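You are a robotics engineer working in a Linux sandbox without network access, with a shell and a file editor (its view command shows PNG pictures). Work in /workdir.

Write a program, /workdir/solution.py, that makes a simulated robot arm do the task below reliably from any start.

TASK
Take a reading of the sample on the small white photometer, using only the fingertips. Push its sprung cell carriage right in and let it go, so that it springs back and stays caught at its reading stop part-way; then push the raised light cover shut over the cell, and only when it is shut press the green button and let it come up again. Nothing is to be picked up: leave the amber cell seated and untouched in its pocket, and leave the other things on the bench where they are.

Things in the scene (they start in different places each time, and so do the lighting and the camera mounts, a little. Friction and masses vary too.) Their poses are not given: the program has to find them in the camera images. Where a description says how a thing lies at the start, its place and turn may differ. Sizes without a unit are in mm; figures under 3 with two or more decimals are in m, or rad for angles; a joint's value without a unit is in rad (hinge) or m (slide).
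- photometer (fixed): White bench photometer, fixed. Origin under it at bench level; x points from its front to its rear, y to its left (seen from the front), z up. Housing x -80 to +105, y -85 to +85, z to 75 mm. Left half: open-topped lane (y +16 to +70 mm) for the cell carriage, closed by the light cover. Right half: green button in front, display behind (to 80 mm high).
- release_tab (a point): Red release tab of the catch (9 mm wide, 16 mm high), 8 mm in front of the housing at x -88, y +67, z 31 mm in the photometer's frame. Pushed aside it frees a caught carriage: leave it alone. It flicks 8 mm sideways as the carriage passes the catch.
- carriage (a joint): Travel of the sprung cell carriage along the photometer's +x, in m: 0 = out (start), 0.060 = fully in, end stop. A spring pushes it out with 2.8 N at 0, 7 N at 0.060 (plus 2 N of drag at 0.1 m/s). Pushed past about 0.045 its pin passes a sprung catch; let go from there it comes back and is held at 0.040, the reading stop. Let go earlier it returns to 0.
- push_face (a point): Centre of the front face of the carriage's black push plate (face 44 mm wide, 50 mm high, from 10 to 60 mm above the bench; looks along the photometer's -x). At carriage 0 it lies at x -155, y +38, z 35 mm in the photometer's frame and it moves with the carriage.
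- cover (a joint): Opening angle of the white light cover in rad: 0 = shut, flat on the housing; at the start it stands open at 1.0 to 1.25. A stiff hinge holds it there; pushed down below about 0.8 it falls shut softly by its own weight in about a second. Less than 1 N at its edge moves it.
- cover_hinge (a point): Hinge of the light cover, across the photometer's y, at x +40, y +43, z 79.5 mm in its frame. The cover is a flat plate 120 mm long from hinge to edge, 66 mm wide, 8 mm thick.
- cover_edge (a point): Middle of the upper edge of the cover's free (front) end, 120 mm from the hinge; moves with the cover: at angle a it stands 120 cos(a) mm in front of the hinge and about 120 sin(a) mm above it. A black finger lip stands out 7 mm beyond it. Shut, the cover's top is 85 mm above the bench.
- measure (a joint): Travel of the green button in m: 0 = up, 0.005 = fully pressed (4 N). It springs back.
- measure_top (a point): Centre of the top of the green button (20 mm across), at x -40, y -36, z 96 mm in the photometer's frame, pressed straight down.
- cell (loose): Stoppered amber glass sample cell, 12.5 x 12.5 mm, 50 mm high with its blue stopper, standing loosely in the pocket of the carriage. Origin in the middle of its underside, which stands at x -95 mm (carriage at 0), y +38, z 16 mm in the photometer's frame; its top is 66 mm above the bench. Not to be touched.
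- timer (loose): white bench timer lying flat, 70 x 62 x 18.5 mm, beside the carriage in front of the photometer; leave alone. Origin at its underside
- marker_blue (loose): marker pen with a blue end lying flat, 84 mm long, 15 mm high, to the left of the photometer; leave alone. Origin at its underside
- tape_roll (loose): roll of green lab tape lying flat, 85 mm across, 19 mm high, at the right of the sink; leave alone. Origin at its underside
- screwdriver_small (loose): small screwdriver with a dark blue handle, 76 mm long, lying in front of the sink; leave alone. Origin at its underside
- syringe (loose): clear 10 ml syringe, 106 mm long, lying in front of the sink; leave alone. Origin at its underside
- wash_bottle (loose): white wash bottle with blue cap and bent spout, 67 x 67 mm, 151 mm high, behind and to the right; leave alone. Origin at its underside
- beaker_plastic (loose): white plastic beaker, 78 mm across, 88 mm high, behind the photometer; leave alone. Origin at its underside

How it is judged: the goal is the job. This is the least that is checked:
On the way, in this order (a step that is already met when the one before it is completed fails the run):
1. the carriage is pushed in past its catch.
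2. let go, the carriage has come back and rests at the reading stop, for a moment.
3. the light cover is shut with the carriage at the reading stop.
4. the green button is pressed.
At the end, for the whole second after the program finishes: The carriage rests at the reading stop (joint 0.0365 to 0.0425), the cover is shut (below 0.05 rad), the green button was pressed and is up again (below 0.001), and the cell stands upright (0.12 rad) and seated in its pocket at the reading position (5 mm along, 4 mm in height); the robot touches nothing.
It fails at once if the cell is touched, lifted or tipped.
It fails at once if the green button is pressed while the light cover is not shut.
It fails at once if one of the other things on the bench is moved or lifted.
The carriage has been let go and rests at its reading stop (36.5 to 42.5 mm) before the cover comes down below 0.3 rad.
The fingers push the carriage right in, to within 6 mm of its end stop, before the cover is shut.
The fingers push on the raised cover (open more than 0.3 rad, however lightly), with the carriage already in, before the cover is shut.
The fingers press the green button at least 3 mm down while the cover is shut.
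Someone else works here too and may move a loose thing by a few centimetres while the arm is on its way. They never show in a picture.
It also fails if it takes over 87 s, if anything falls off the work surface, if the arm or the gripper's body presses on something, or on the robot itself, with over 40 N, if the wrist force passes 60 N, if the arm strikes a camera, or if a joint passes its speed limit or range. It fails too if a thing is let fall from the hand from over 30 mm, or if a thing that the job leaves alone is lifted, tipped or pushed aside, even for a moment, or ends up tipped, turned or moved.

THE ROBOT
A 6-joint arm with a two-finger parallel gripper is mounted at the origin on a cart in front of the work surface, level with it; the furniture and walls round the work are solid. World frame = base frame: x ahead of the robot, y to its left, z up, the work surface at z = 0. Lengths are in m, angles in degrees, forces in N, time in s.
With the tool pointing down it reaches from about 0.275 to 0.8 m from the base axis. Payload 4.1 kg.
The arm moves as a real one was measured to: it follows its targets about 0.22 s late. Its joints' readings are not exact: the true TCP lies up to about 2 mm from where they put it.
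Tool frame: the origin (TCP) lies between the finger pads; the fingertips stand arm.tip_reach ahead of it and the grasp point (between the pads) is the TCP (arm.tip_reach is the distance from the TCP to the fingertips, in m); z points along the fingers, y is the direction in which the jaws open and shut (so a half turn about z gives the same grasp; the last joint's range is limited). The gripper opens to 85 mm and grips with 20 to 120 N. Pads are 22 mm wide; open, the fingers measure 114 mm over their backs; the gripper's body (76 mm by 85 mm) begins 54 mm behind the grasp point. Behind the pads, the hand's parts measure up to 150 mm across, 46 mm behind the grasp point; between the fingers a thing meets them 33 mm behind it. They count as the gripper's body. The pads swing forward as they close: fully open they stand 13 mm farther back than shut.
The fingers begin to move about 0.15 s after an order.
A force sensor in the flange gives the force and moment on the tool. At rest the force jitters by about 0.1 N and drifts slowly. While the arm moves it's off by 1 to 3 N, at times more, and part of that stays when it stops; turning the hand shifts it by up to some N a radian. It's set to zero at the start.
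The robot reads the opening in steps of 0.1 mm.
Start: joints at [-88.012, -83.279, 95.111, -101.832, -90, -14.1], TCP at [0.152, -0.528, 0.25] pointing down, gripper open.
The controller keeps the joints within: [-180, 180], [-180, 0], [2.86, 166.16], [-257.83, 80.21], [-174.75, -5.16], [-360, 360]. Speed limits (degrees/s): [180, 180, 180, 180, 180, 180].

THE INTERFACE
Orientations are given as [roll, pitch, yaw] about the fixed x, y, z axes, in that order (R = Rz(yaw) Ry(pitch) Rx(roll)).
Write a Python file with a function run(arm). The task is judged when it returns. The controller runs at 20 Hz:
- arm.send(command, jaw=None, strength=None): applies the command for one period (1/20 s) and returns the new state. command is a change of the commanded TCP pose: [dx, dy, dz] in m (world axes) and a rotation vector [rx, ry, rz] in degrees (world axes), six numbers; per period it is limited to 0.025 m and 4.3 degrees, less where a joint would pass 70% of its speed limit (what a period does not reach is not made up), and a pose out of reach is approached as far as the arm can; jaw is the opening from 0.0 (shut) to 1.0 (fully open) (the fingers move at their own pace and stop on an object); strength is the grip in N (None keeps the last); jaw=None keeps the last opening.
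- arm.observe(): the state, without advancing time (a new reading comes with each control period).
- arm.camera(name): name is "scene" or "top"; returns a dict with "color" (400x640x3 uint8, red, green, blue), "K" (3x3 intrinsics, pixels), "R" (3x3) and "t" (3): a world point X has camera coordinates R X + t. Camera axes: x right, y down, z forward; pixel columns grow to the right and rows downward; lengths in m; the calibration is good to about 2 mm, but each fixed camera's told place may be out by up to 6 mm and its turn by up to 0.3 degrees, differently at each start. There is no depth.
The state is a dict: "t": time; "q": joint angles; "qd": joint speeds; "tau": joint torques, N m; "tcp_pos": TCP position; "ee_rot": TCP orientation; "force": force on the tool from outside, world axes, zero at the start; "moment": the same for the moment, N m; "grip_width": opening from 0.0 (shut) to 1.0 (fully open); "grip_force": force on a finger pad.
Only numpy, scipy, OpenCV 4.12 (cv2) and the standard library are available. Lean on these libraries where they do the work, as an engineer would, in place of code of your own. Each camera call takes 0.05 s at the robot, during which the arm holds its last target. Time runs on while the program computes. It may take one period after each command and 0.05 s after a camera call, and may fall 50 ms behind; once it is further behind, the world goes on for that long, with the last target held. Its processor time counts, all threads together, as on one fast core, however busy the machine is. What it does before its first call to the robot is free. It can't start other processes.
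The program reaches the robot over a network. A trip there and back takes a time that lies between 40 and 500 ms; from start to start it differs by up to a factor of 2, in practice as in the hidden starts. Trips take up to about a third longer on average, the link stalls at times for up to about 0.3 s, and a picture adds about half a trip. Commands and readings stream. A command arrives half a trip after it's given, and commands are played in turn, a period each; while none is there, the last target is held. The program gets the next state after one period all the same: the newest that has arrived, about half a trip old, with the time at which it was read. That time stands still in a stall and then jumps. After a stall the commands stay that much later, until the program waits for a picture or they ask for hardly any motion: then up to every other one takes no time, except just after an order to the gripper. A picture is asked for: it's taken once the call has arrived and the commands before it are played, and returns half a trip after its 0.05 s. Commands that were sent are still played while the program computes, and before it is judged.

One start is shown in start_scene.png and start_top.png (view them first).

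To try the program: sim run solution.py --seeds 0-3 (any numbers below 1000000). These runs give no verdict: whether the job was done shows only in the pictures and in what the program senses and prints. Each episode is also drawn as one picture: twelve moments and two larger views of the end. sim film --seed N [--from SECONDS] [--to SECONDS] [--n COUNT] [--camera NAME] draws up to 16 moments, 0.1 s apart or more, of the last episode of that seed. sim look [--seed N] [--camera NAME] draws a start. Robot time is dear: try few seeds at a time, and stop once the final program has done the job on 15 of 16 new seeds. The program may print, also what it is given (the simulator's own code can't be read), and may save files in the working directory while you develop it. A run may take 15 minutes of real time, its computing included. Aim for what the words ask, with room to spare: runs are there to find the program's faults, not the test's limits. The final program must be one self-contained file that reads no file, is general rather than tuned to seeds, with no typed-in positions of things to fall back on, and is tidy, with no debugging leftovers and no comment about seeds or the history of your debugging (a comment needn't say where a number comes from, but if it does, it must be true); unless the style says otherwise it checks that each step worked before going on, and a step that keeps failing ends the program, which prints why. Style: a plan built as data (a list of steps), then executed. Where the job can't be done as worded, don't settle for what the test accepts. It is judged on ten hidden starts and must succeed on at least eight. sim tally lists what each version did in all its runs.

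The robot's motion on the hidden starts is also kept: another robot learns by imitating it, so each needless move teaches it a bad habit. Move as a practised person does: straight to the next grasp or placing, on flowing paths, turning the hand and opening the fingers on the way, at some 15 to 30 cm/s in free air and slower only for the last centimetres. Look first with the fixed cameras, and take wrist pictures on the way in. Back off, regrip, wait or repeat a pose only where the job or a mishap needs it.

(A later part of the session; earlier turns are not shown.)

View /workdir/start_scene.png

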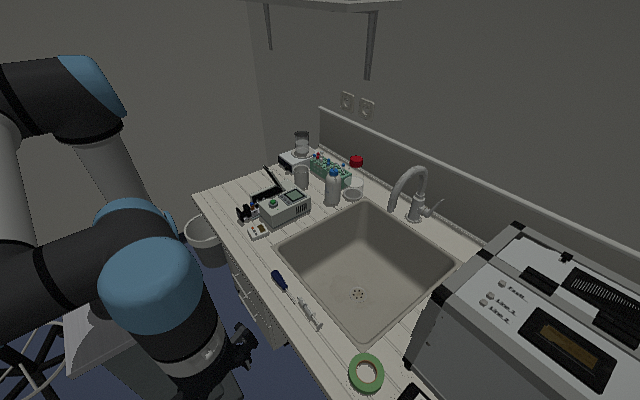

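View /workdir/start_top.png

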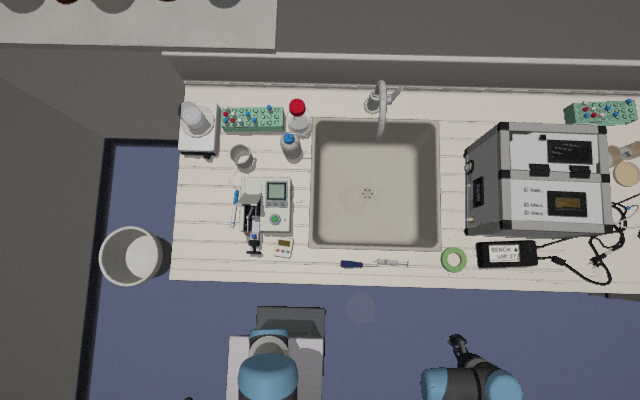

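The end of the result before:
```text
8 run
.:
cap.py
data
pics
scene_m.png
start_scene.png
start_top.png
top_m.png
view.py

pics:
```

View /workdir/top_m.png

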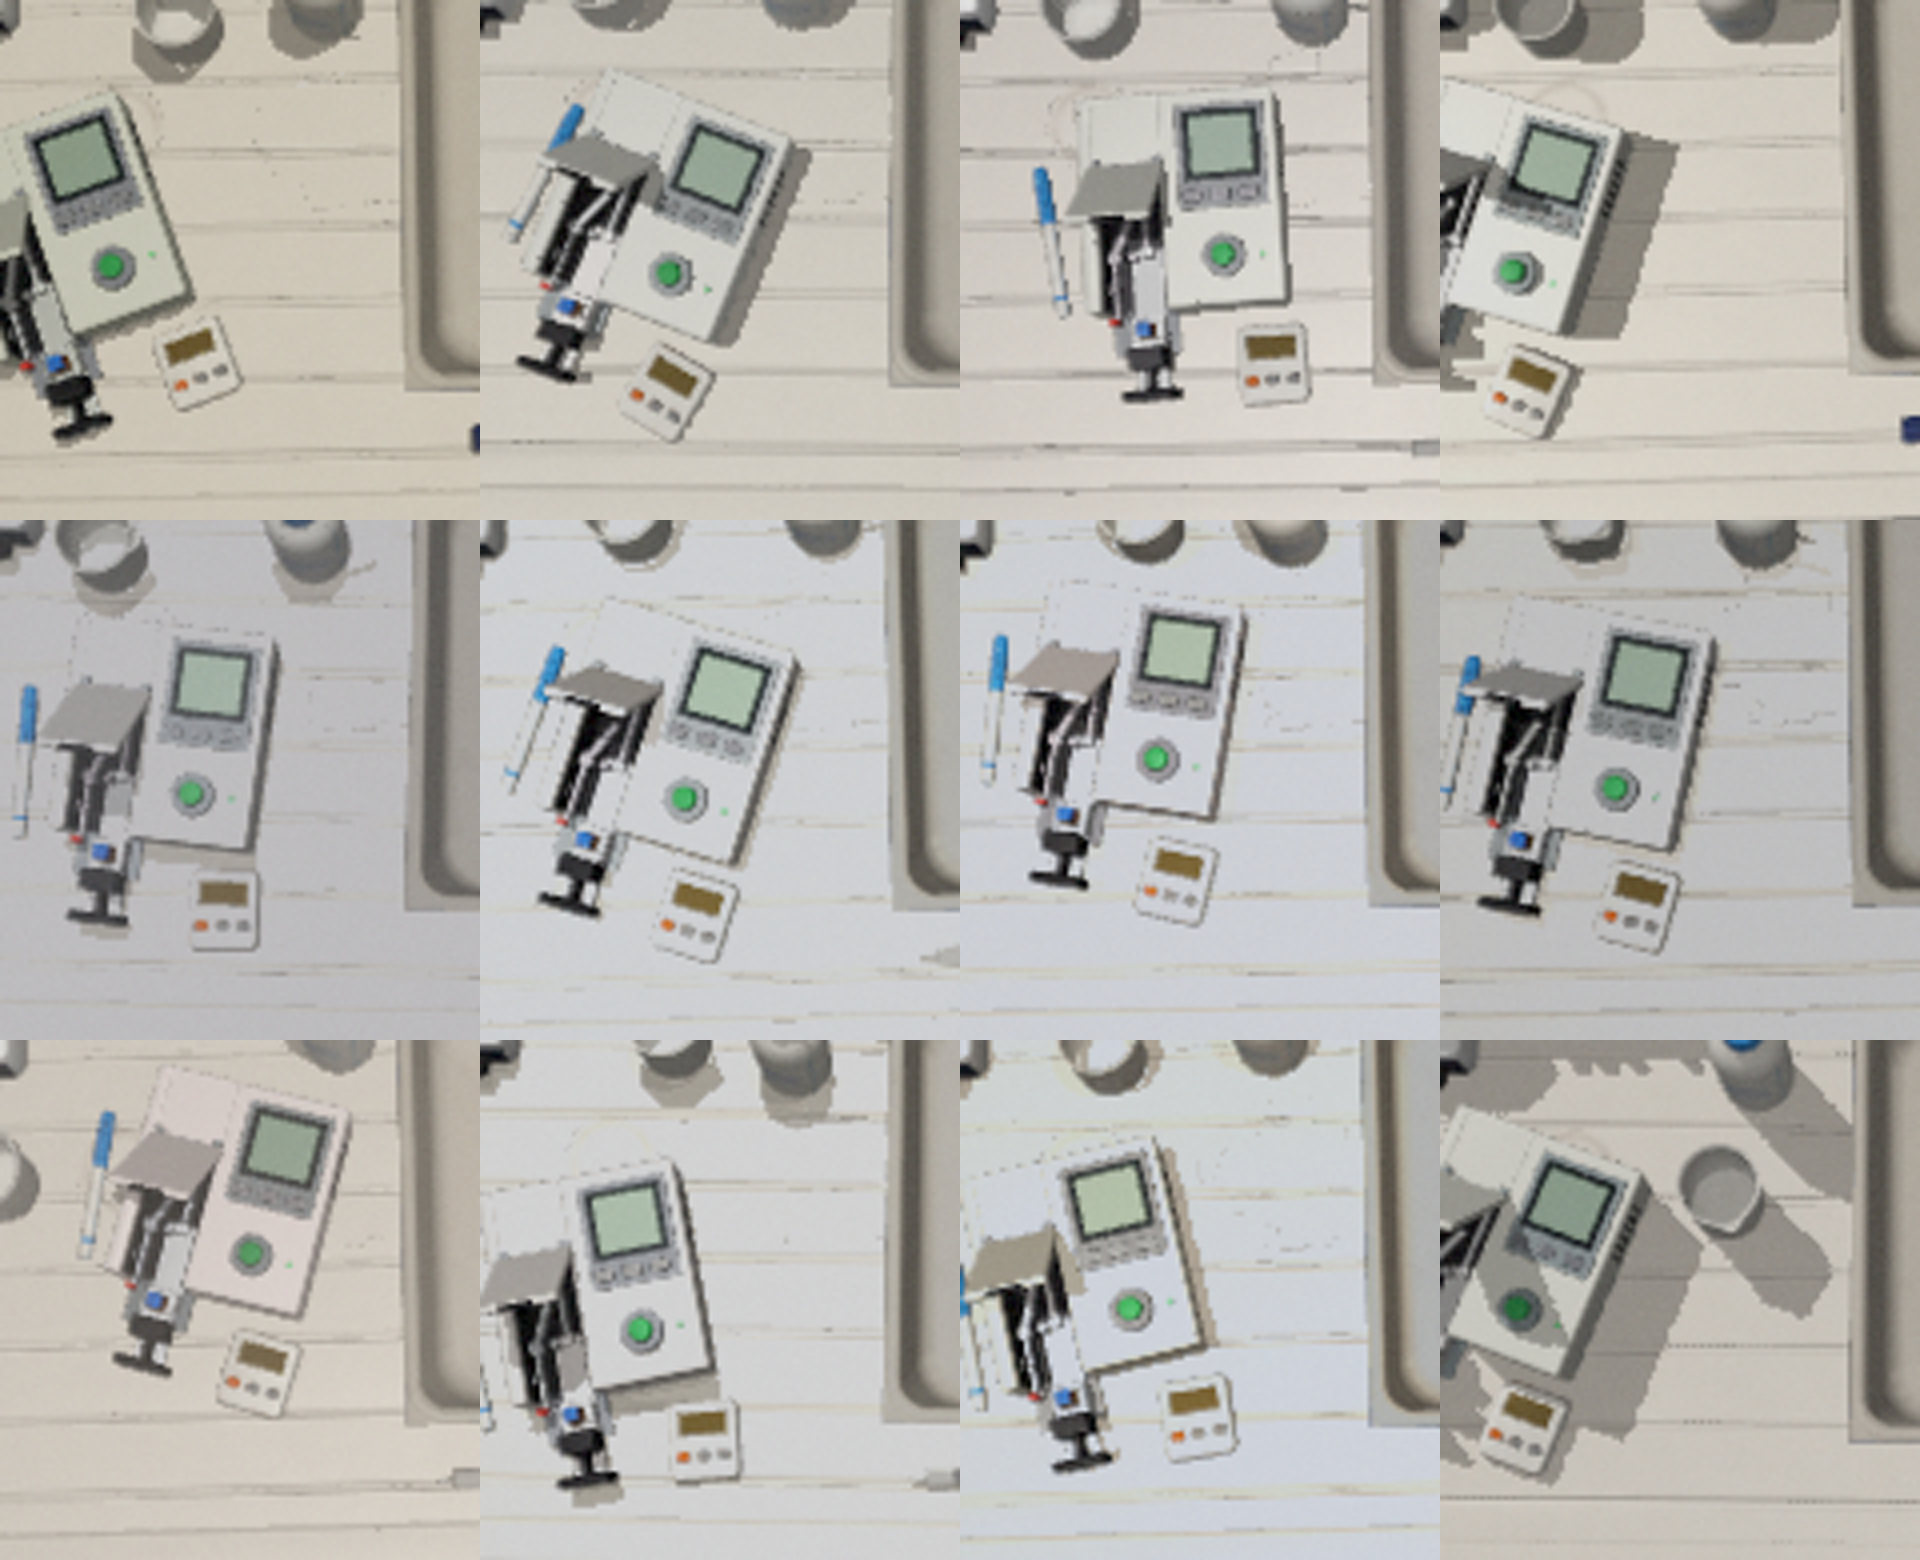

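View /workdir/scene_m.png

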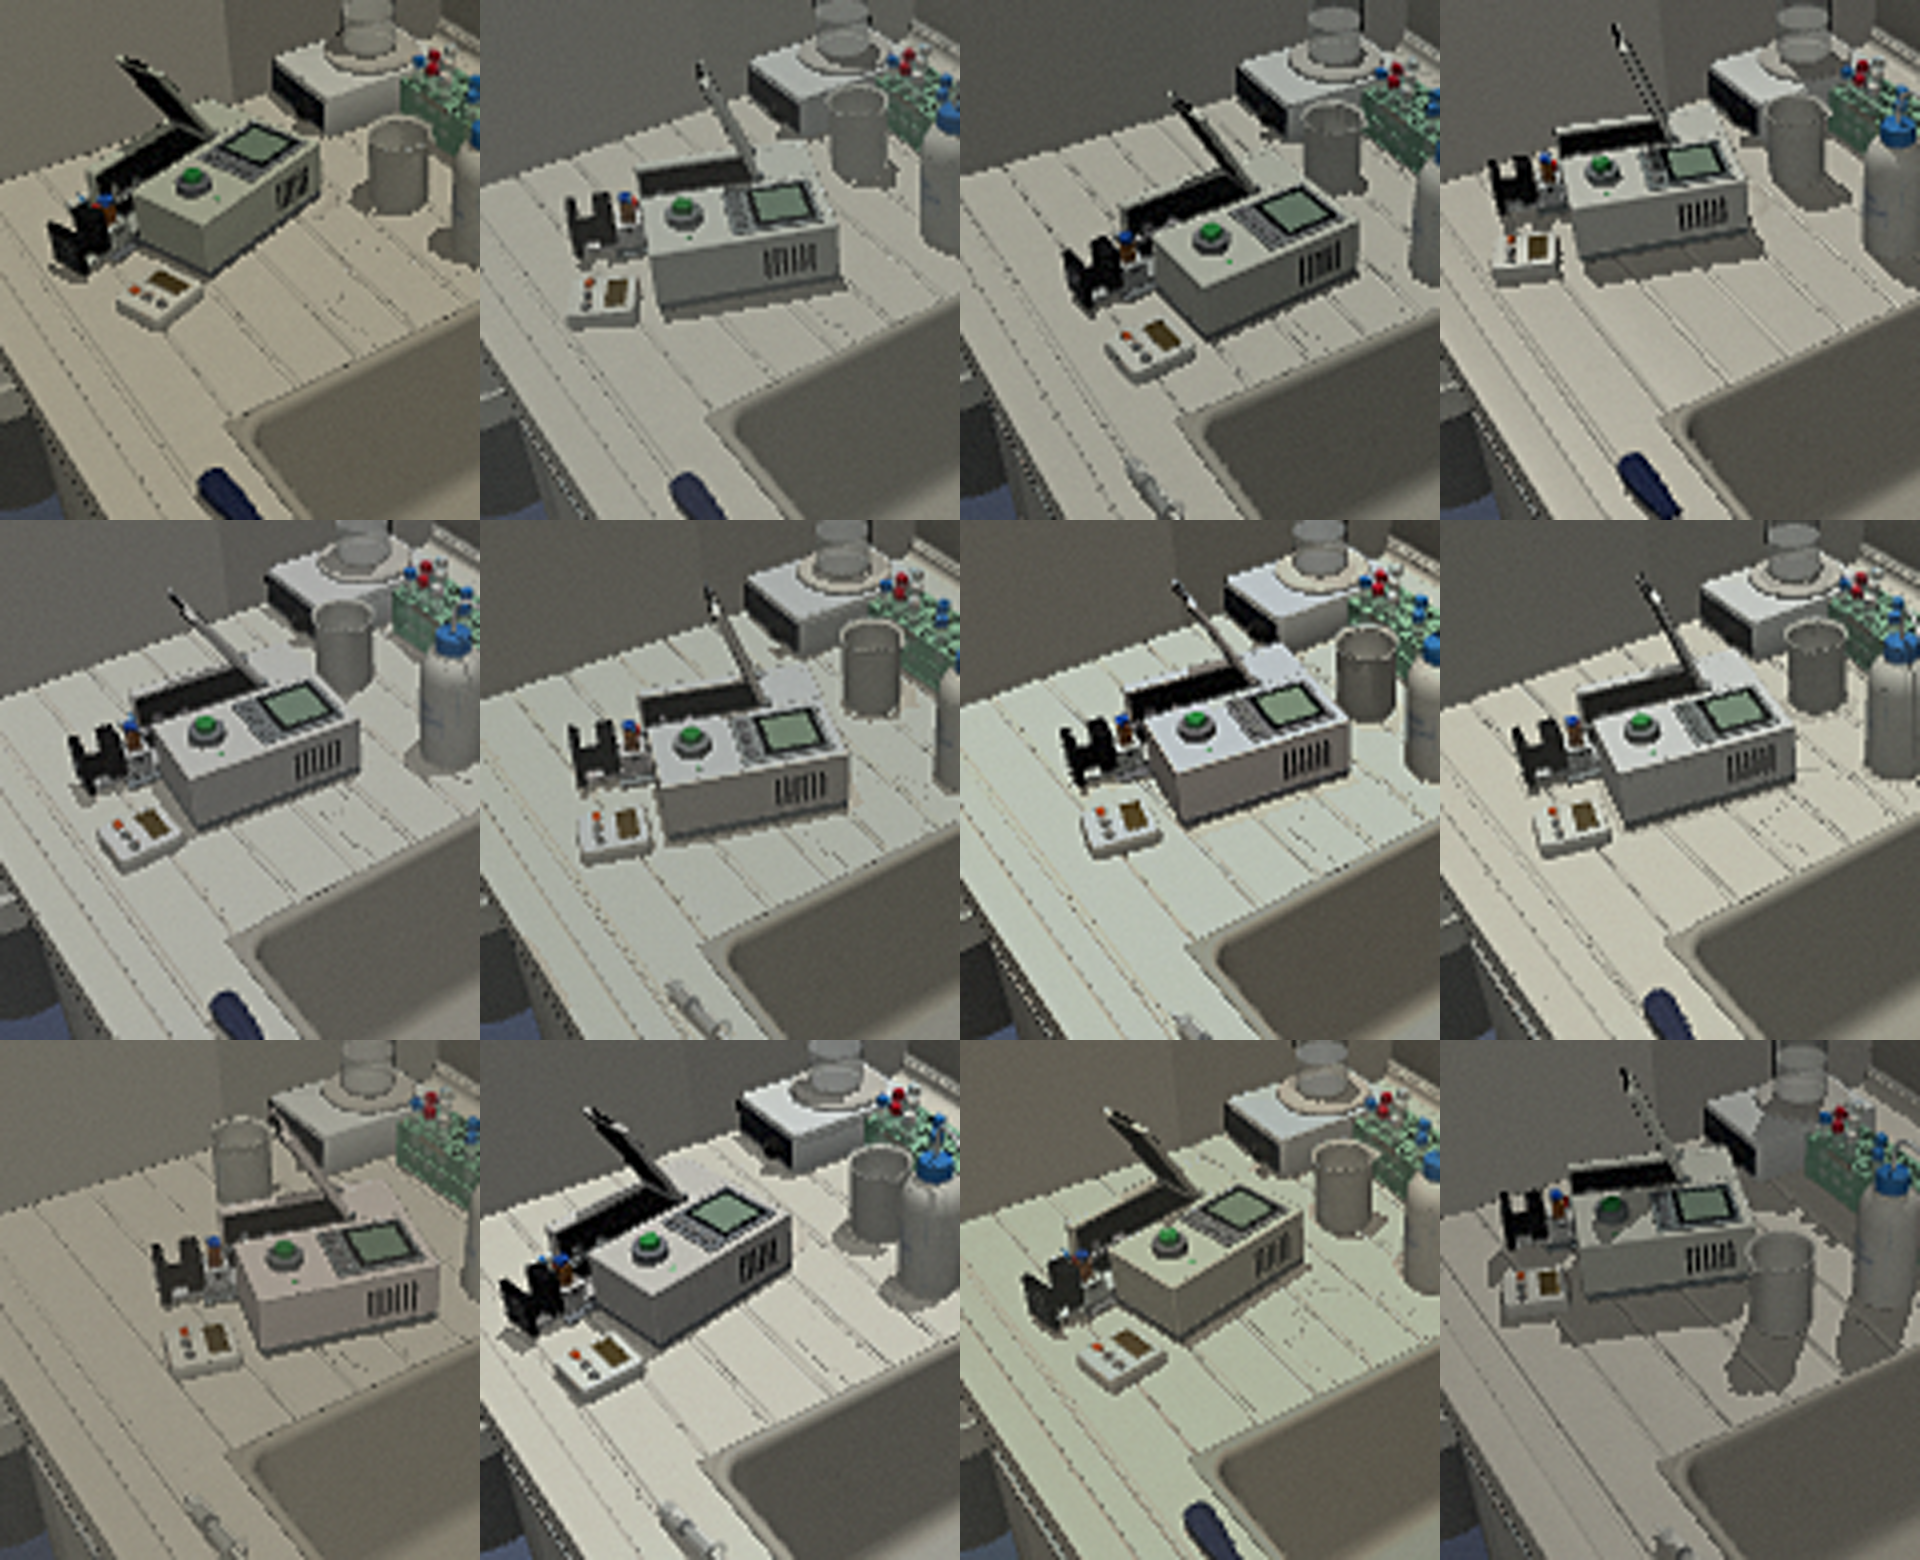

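```bash
cd /workdir; cat > v2.py <<'E'
import pickle,glob,cv2,numpy as np
fs=sorted(glob.glob('data/cap*.pkl'))
T=[]
for i in (2,11):
  for cam in('top','scene'):
    c=pickle.load(open(fs[i],'rb'))[cam][0]
    p=c['K']@(c['R']@np.array([.54,.07 if i==2 else .15,.06])+c['t']);p=(p[:2]/p[2]).astype(int)
    T.append(cv2.resize(c['color'][p[1]-48:p[1]+48,p[0]-48:p[0]+48,::-1],None,fx=9,fy=9,interpolation=cv2.INTER_NEAREST))
cv2.imwrite('z.png',np.vstack([np.hstack(T[:2]),np.hstack(T[2:])]))
for f in fs:
  for cam in('top','scene'):
    c=pickle.load(open(f,'rb'))[cam][0]; h=cv2.cvtColor(c['color'],cv2.COLOR_RGB2HSV)
    for nm,lo,hi in(('g',(55,110,35),(85,255,255)),('b',(102,120,40),(125,255,255))):
      n,l,s,ce=cv2.connectedComponentsWithStats(cv2.inRange(h,lo,hi))
      o=[]
      for k in range(1,n):
        d=c['R'].T@np.linalg.solve(c['K'],[*ce[k],1]);C=-c['R'].T@c['t'];X=C+d*((.093 if nm=='g' else .062)-C[2])/d[2]
        if .35<X[0]<.7 and -.1<X[1]<.3 and s[k,4]>3:o.append((X[:2].round(3).tolist(),int(s[k,4]),np.median(h[l==k],0).astype(int).tolist()))
      print(cam,nm,o)
E
python3 v2.py
```

View /workdir/z.png

```text
top g [([0.554, 0.144], 24, [66, 160, 143])]
top b [([0.477, 0.195], 14, [107, 174, 169])]
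scene g [([0.559, 0.133], 16, [65, 170, 88])]
scene b [([0.485, 0.191], 10, [109, 202, 96])]
top g [([0.546, 0.079], 23, [68, 149, 148])]
top b [([0.676, 0.173], 35, [103, 172, 169]), ([0.522, 0.169], 11, [108, 171, 178])]
scene g [([0.545, 0.087], 9, [64, 142, 104])]
scene b [([0.521, 0.18], 4, [110, 190, 125])]
top g [([0.561, 0.017], 23, [68, 142, 165])]
top b [([0.616, 0.173], 42, [103, 180, 174]), ([0.5, 0.086], 8, [108, 150, 184])]
scene g [([0.558, 0.017], 18, [66, 169, 105])]
scene b [([0.5, 0.089], 9, [109, 218, 103])]
top g [([0.551, 0.178], 23, [67, 135, 159])]
top b [([0.671, 0.292], 24, [103, 173, 172]), ([0.521, 0.266], 9, [108, 146, 193])]
scene g [([0.542, 0.18], 13, [66, 162, 96])]
scene b [([0.512, 0.268], 5, [111, 201, 86])]
top g [([0.544, 0.076], 19, [68, 119, 166])]
top b [([0.613, 0.224], 37, [104, 147, 180]), ([0.497, 0.155], 8, [109, 139, 182])]
scene g [([0.546, 0.082], 16, [66, 145, 114])]
scene b [([0.5, 0.165], 9, [111, 162, 120])]
top g [([0.543, 0.066], 24, [68, 149, 174])]
top b [([0.659, 0.181], 23, [102, 180, 190]), ([0.637, 0.19], 7, [102, 165, 198]), ([0.514, 0.154], 11, [106, 172, 201])]
scene g [([0.543, 0.069], 13, [64, 141, 110])]
scene b [([0.516, 0.156], 6, [109, 188, 138])]
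top g [([0.576, 0.073], 23, [68, 145, 181])]
top b [([0.669, 0.213], 32, [102, 176, 186]), ([0.534, 0.156], 10, [107, 173, 198])]
scene g [([0.575, 0.072], 15, [66, 168, 120])]
scene b [([0.533, 0.156], 6, [110, 226, 156])]
top g [([0.552, 0.091], 27, [69, 152, 157])]
top b [([0.656, 0.216], 20, [103, 179, 166]), ([0.626, 0.221], 13, [103, 181, 159]), ([0.513, 0.174], 13, [108, 178, 178])]
scene g [([0.547, 0.089], 11, [65, 151, 135])]
scene b [([0.51, 0.176], 5, [111, 202, 155])]
top g [([0.6, 0.029], 5, [65, 111, 150])]
top b [([0.563, 0.114], 8, [110, 134, 181])]
scene g [([0.603, 0.034], 8, [63, 125, 94])]
scene b [([0.571, 0.121], 5, [111, 175, 125])]
top g [([0.532, 0.103], 23, [68, 144, 178])]
top b [([0.55, 0.263], 37, [102, 178, 187]), ([0.464, 0.165], 10, [107, 159, 187])]
scene g [([0.524, 0.109], 17, [66, 175, 124])]
scene b [([0.455, 0.175], 9, [110, 208, 115])]
top g [([0.553, 0.094], 23, [67, 144, 184])]
top b [([0.585, 0.246], 22, [102, 162, 181]), ([0.559, 0.24], 6, [102, 160, 181]), ([0.484, 0.154], 10, [107, 153, 191])]
scene g [([0.558, 0.095], 10, [64, 146, 129])]
scene b [([0.49, 0.157], 6, [110, 158, 109])]
top g [([0.548, 0.17], 25, [69, 163, 102])]
top b [([0.674, 0.272], 31, [103, 174, 156]), ([0.522, 0.258], 13, [108, 180, 179])]
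scene g [([0.547, 0.163], 13, [67, 184, 59])]
scene b [([0.522, 0.254], 4, [110, 232, 102])]
```

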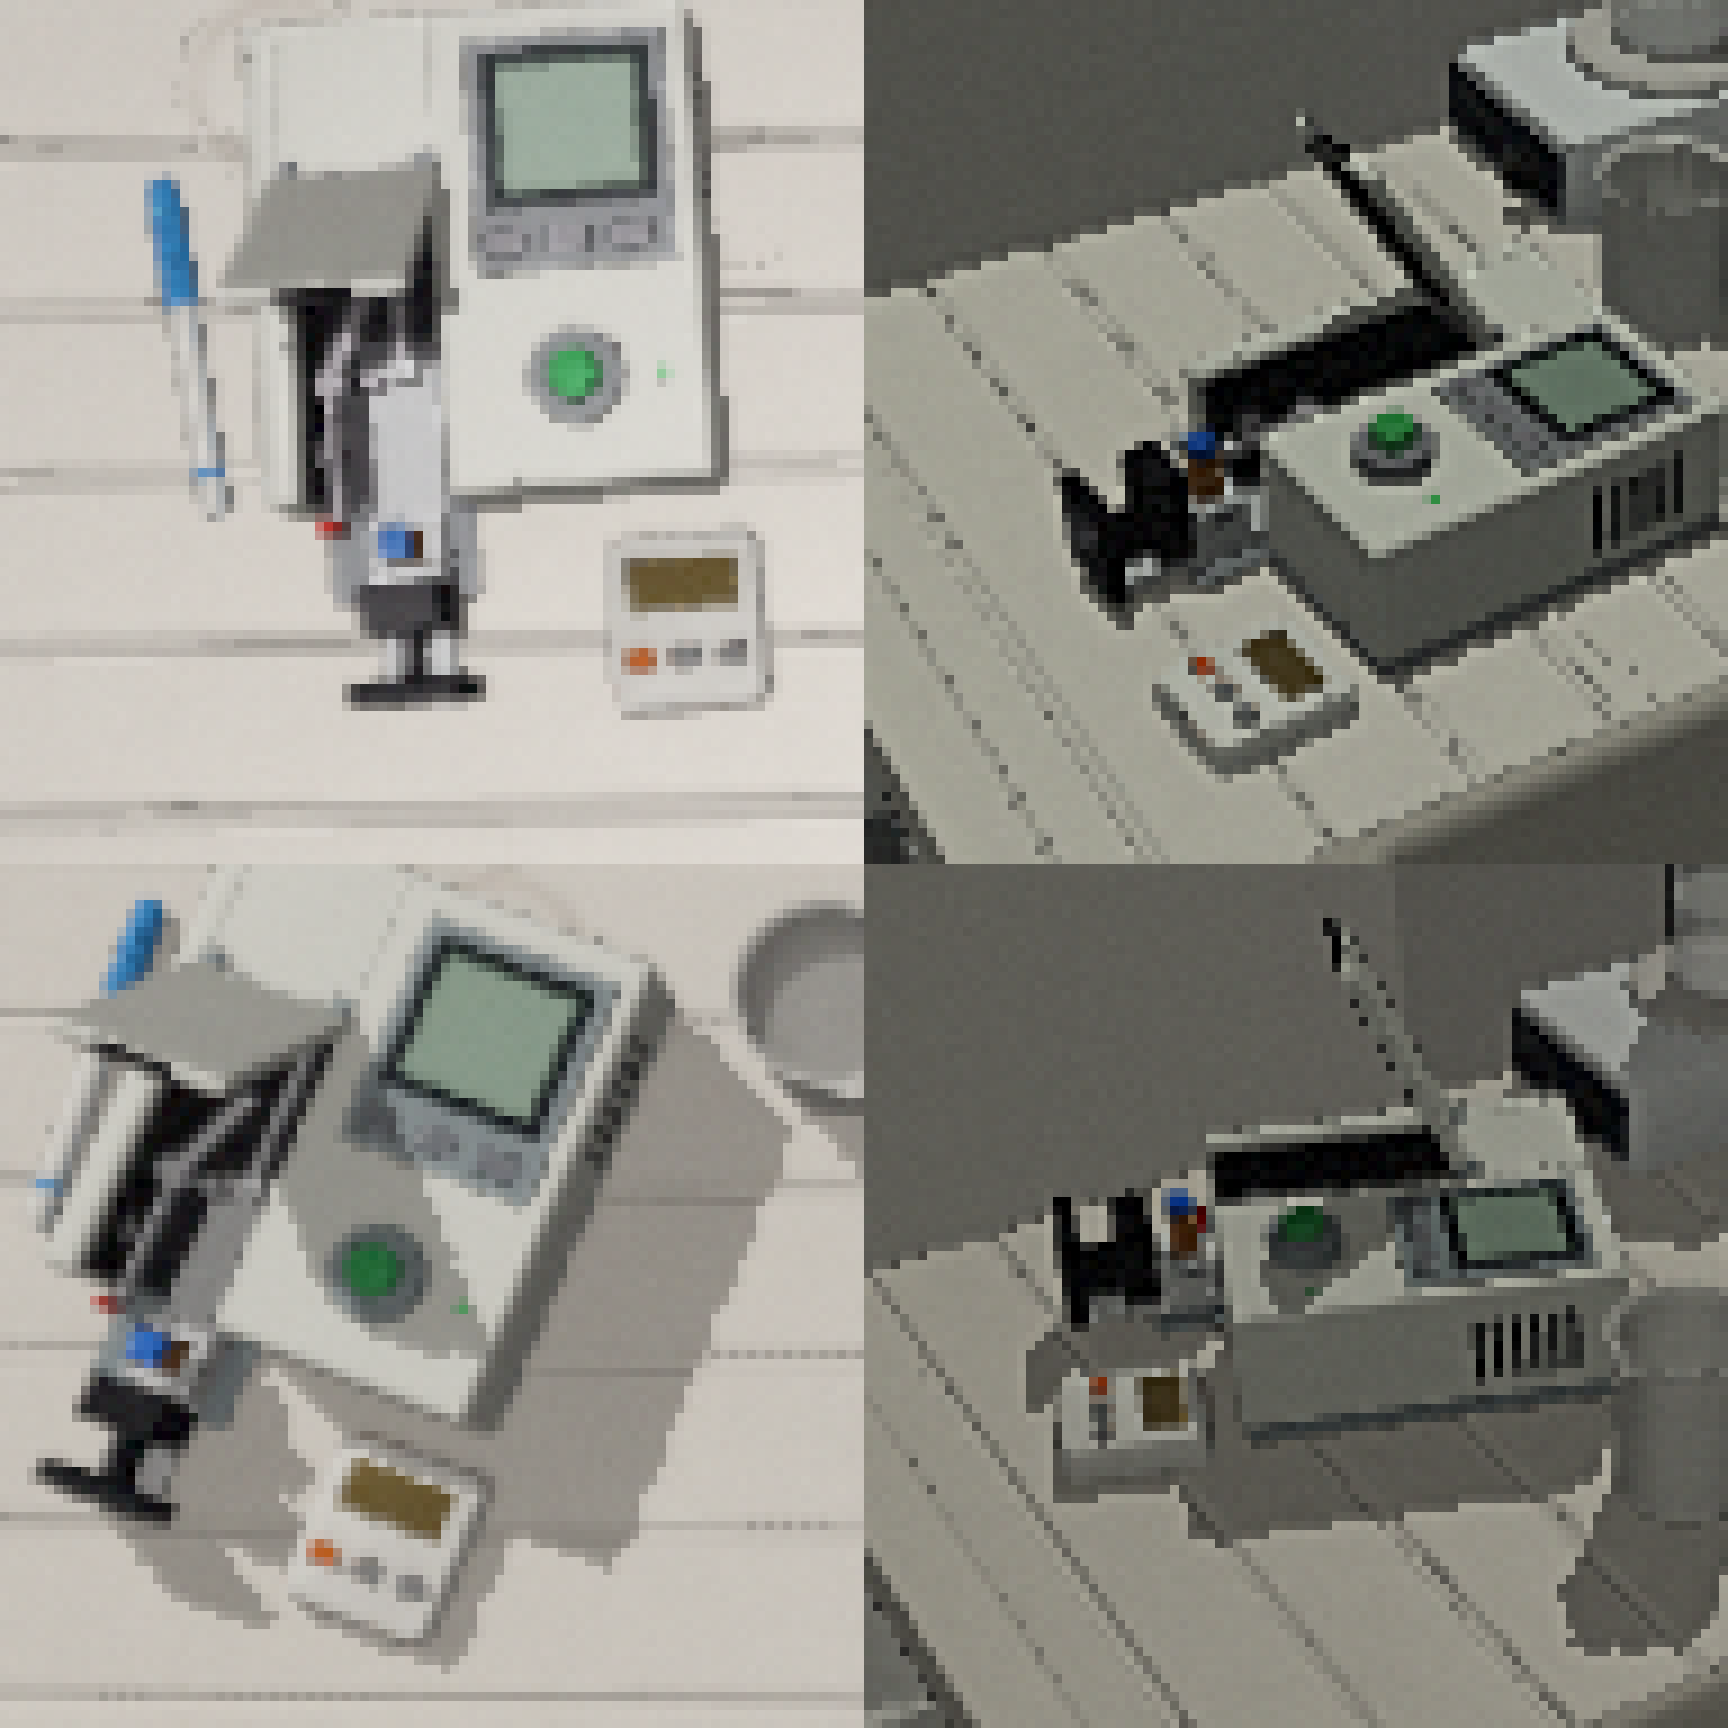

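```bash
cd /workdir; cat > vis.py <<'E'
import cv2
import numpy as np
from scipy.optimize import least_squares
from scipy.spatial.transform import Rotation, Slerp

MM = 1e-3
BUTTON_PATCH = np.array([-40, -36, 93]) * MM
STOPPER_PATCH = np.array([-95, 38, 62]) * MM
DISPLAY_PATCH = np.array([58, -40, 80]) * MM

class Failure(Exception):
    pass

class Frame:
    """The photometer's frame: a place on the bench and a turn about the vertical."""

    def __init__(self, x, y, yaw):
        self.origin = np.array([x, y, 0.0])
        self.rot = Rotation.from_euler("z", yaw)

    def to_world(self, p):
        return self.rot.apply(p) + self.origin

    def to_local(self, p):
        return self.rot.inv().apply(p - self.origin)


class View:
    """One calibrated picture, white-balanced, with maps of how green and how blue it is."""

    def __init__(self, shot):
        self.K, self.R, self.t = shot["K"], shot["R"], shot["t"]
        self.centre = -self.R.T @ self.t
        rgb = shot["color"].astype(np.float32)
        sample = rgb[::4, ::4].reshape(-1, 3)
        level = sample.sum(axis=1)
        white = np.median(sample[level >= np.percentile(level, 90)], axis=0)
        r, g, b = cv2.split(rgb / white)
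        self.grey = (r + g + b) / 3
        self.green = (g - np.maximum(r, b)) / (g + 0.15)
        self.blue = (b - np.maximum(r, g)) / (b + 0.15)

    def project(self, points):
        p = (points @ self.R.T + self.t) @ self.K.T
        return p[..., :2] / p[..., 2:]

    def at_height(self, pixel, z):
        ray = self.R.T @ np.linalg.solve(self.K, [*pixel, 1.0])
        return self.centre + ray * (z - self.centre[2]) / ray[2]

    def px_per_m(self, point):
        return self.K[0, 0] / (self.R[2] @ point + self.t[2])


def patches(colour, threshold, min_area, max_area):
    """Colour-weighted centres (pixels) of the patches of a colour map that have a fitting size."""
    _, labels, stats, _ = cv2.connectedComponentsWithStats((colour > threshold).astype(np.uint8))
    found = []
    for label, (u, v, w, h, area) in enumerate(stats):
        if label and min_area <= area <= max_area:
            box = np.s_[v:v + h, u:u + w]
            m = cv2.moments(colour[box] * (labels[box] == label))
            found.append([u + m["m10"] / m["m00"], v + m["m01"] / m["m00"]])
    return np.array(found).reshape(-1, 2)

def landmarks(view):
    return [patches(view.green,0.17,6,70),patches(view.blue,0.17,3,30),patches(view.green,0.055,40,400)]
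E
cat > t1.py <<'E'
from vis import *
import pickle,glob
T=[]
for f in sorted(glob.glob('data/cap*.pkl')):
  d=pickle.load(open(f,'rb'))
  for cam in('top','scene'):
    v=View(d[cam][0]);L=landmarks(v);W=[]
    p=v.project(np.array([.56,.1,.04])).astype(int);b=np.s_[p[1]-55:p[1]+55,p[0]-55:p[0]+55]
    T.append(cv2.resize(np.clip(np.dstack([v.blue[b]*2.5,v.green[b]*5,v.green[b]*2])*255,0,255).astype(np.uint8),None,fx=3,fy=3,interpolation=0))
    for l,P in zip(L,(BUTTON_PATCH,STOPPER_PATCH,DISPLAY_PATCH)):
      w=[v.at_height(p,P[2]) for p in l];W.append([x for x in w if .35<x[0]<.72 and -.05<x[1]<.29])
    try:
      b=W[0][0];s=min(W[1],key=lambda s:abs(np.linalg.norm((s-b)[:2])-.092));dd=(s-b);e=STOPPER_PATCH-BUTTON_PATCH
      yaw=np.arctan2(dd[1],dd[0])-np.arctan2(e[1],e[0]);R=Rotation.from_euler('z',yaw);o=b-R.apply(BUTTON_PATCH)
      print(cam,[len(l) for l in L],[len(w) for w in W],o.round(4),np.degrees(yaw).round(1),np.linalg.norm(dd[:2]).round(4),[(R.inv().apply(w-o)*1e3).round(1) for w in W[2]])
    except Exception as e: print(cam,e,W)
cv2.imwrite('z.png',np.vstack([np.hstack(T[i:i+6]) for i in range(0,24,6)]))
E
python3 t1.py
```

View /workdir/z.png

```text
Traceback (most recent call last):
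  File "/workdir/t1.py", line 7, in <module>
    v=View(d[cam][0]);L=landmarks(v);W=[]
                        ~~~~~~~~~^^^
  File "/workdir/vis.py", line 67, in landmarks
    return [patches(view.green,0.17,6,70),patches(view.blue,0.17,3,30),patches(view.green,0.055,40,400)]
                                          ~~~~~~~^^^^^^^^^^^^^^^^^^^^^
  File "/workdir/vis.py", line 63, in patches
    found.append([u + m["m10"] / m["m00"], v + m["m01"] / m["m00"]])
                      ~~~~~~~~~^~~~~~~~~~
ZeroDivisionError: float division by zero
```

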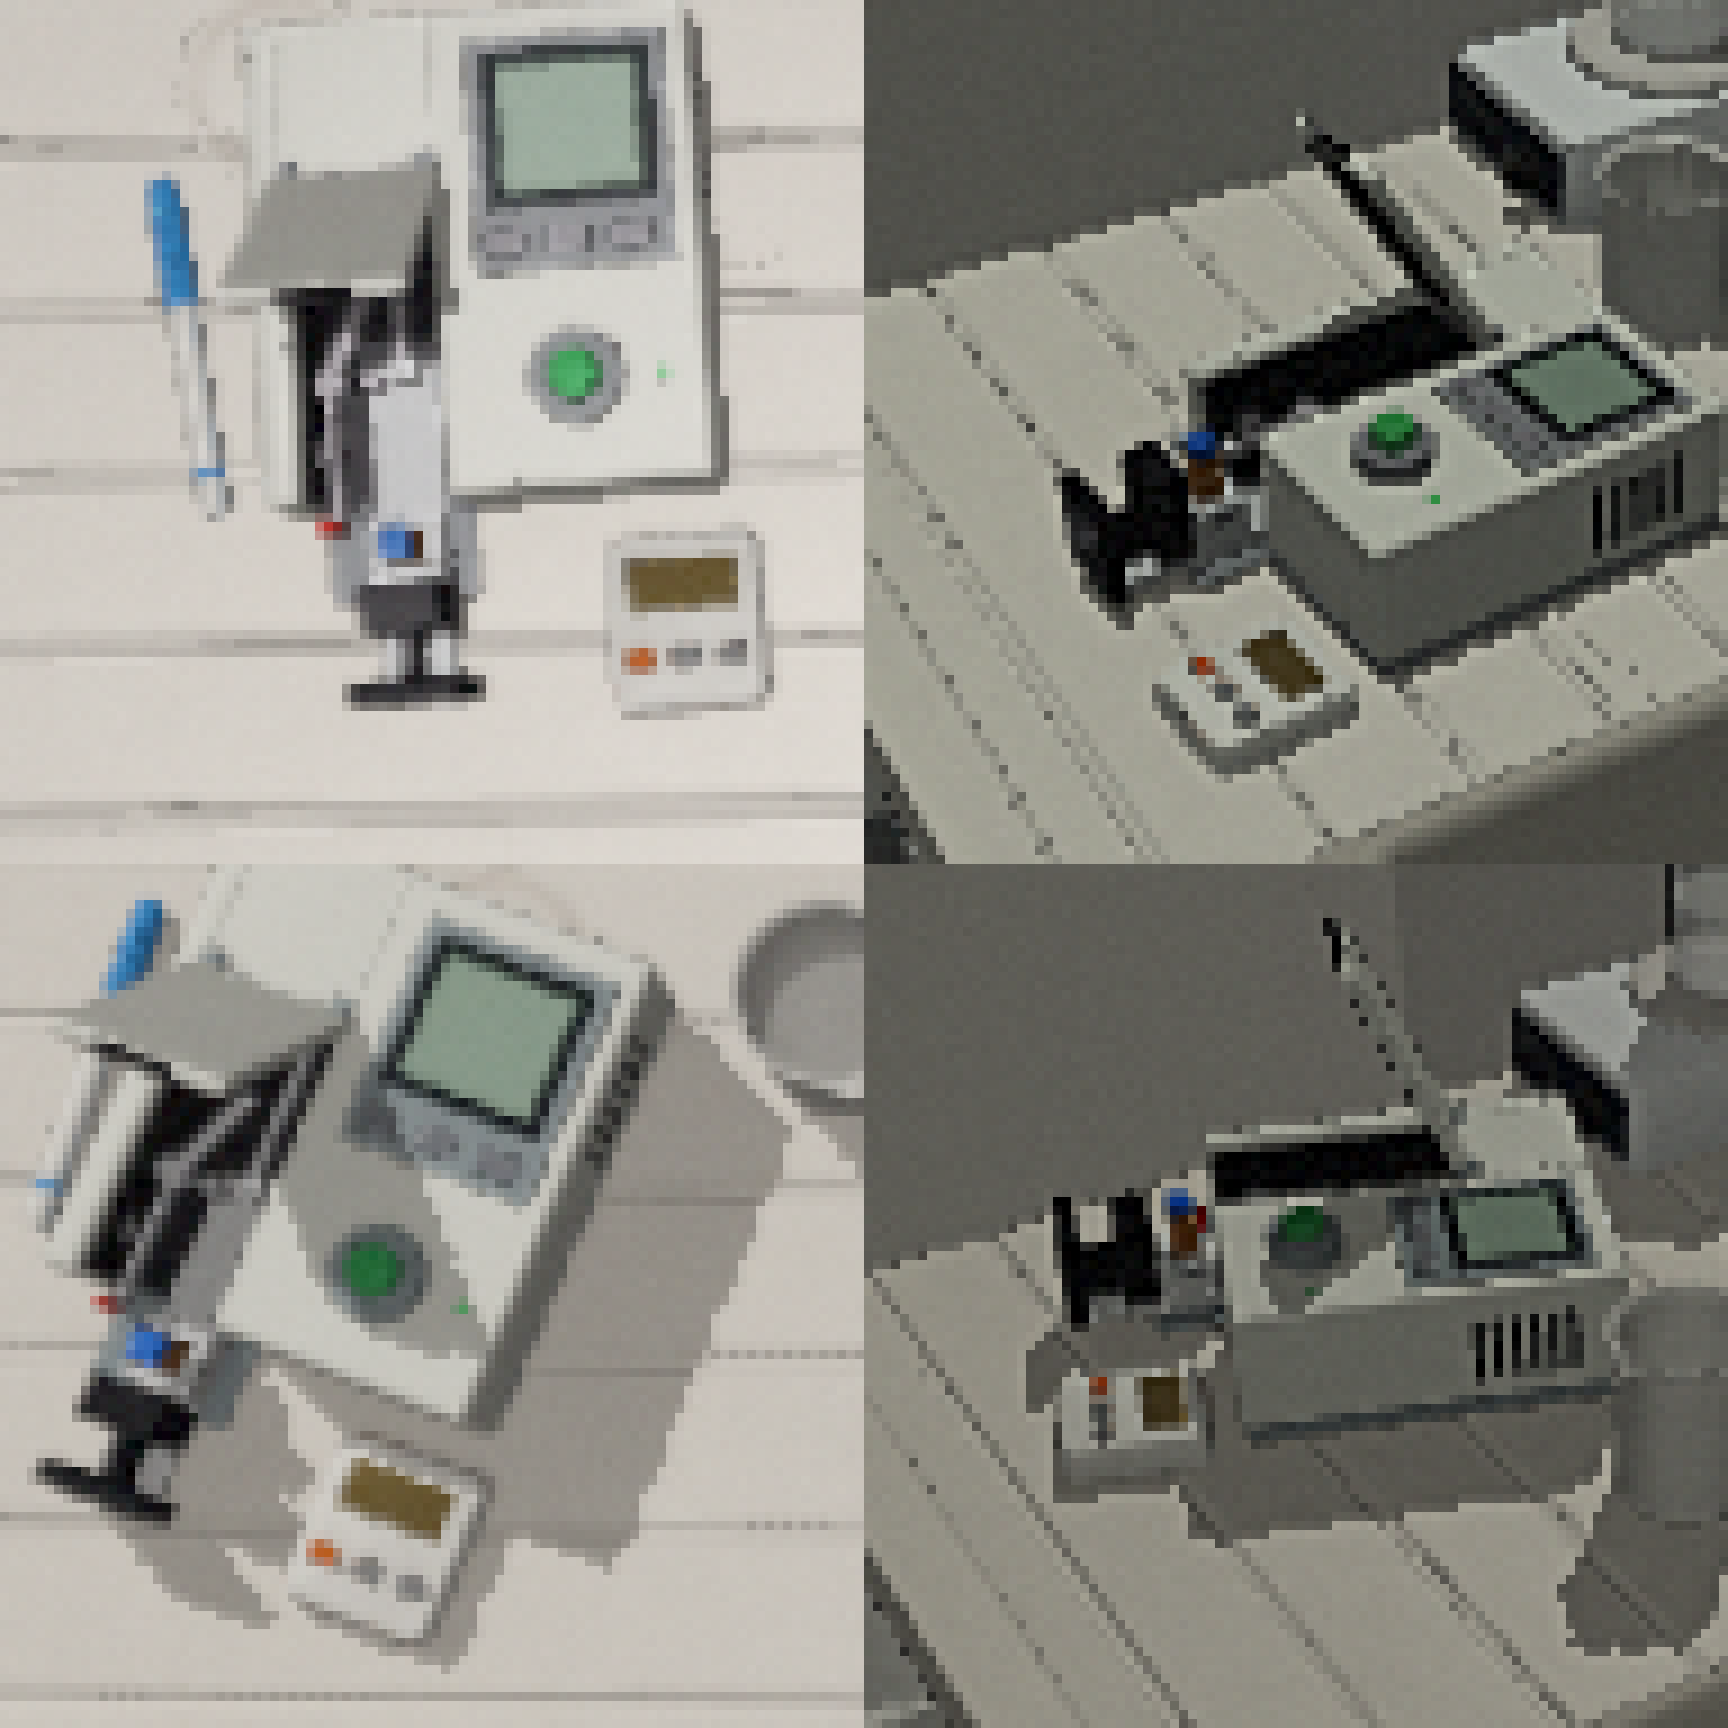

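```bash
cd /workdir; python3 - <<'E'
s=open('vis.py').read()
s=s.replace('''            m = cv2.moments(colour[box] * (labels[box] == label))
            found.append([u + m["m10"] / m["m00"], v + m["m01"] / m["m00"]])''','''            dv, du = center_of_mass(colour[box] * (labels[box] == label))
            found.append([u + du, v + dv])''').replace("from scipy.optimize","from scipy.ndimage import center_of_mass\nfrom scipy.optimize")
open('vis.py','w').write(s)
E
python3 t1.py
```

View /workdir/z.png

```text
top [1, 16, 2] [1, 2, 1] [ 0.5795  0.1904 -0.    ] 19.4 0.0928 [array([ 58.2, -35. ,  80. ])]
scene [1, 53, 3] [1, 2, 1] [ 0.5871  0.1802 -0.    ] 16.2 0.0931 [array([ 56.5, -30.1,  80. ])]
top [1, 14, 1] [1, 1, 0] [ 0.5966  0.099  -0.    ] -21.4 0.092 []
scene [1, 5, 3] [1, 1, 1] [ 0.5949  0.1032 -0.    ] -21.8 0.0953 [array([ 55.3, -38.8,  80. ])]
top [1, 12, 1] [1, 2, 0] [ 0.5987  0.0557 -0.    ] 4.1 0.0922 []
scene [1, 24, 2] [1, 1, 0] [ 0.5968  0.0552 -0.    ] 2.3 0.0921 []
top [1, 14, 1] [1, 1, 0] [ 0.5997  0.1994 -0.    ] -18.4 0.0935 []
scene [1, 24, 3] [1, 1, 1] [ 0.5914  0.1994 -0.    ] -19.7 0.0962 [array([ 57.2, -33.3,  80. ])]
top [1, 229, 2] [1, 1, 1] [ 0.5872  0.1082 -0.    ] -5.5 0.0924 [array([ 56. , -37.9,  80. ])]
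scene [1, 10, 3] [1, 1, 1] [ 0.5904  0.1131 -0.    ] -7.7 0.0947 [array([ 56. , -33.8,  80. ])]
top [2, 25, 2] [1, 1, 1] [ 0.5927  0.0882 -0.    ] -18.5 0.0916 [array([ 55.8, -38.7,  80. ])]
scene [1, 6, 3] [1, 1, 1] [ 0.5927  0.0889 -0.    ] -19.1 0.0924 [array([ 55.5, -38.3,  80. ])]
top [1, 12, 2] [1, 1, 1] [ 0.6213  0.103  -0.    ] -9.5 0.0921 [array([ 56. , -38.6,  80. ])]
scene [1, 6, 2] [1, 1, 1] [ 0.6212  0.1001 -0.    ] -10.4 0.0941 [array([ 55.5, -34.9,  80. ])]
top [1, 26, 2] [1, 4, 1] [ 0.5981  0.1181 -0.    ] -11.5 0.0921 [array([ 56.5, -38.4,  80. ])]
scene [1, 89, 2] [1, 1, 0] [ 0.5948  0.1144 -0.    ] -13.7 0.0951 []
top [1, 166, 1] [1, 1, 0] [ 0.6457  0.0522 -0.    ] -15.4 0.0919 []
scene [1, 10, 1] [1, 1, 0] [ 0.6509  0.0559 -0.    ] -16.9 0.0938 []
top [1, 25, 2] [1, 1, 1] [ 0.5638  0.1472 -0.    ] 11.8 0.0914 [array([ 56.2, -37.7,  80. ])]
scene [1, 29, 3] [1, 2, 1] [ 0.5572  0.1507 -0.    ] 9.2 0.095 [array([ 56.7, -32. ,  80. ])]
top [1, 14, 1] [1, 1, 0] [ 0.584   0.1375 -0.    ] 12.7 0.092 []
scene [5, 5, 3] [1, 1, 1] [ 0.5893  0.1359 -0.    ] 10.4 0.0924 [array([ 56.9, -34.8,  80. ])]
top [1, 23, 2] [1, 1, 1] [ 0.598   0.1898 -0.    ] -20.6 0.0918 [array([ 58. , -38.6,  80. ])]
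scene [1, 36, 3] [1, 1, 1] [ 0.5979  0.1823 -0.    ] -21.9 0.0951 [array([ 54.7, -36.9,  80. ])]
```

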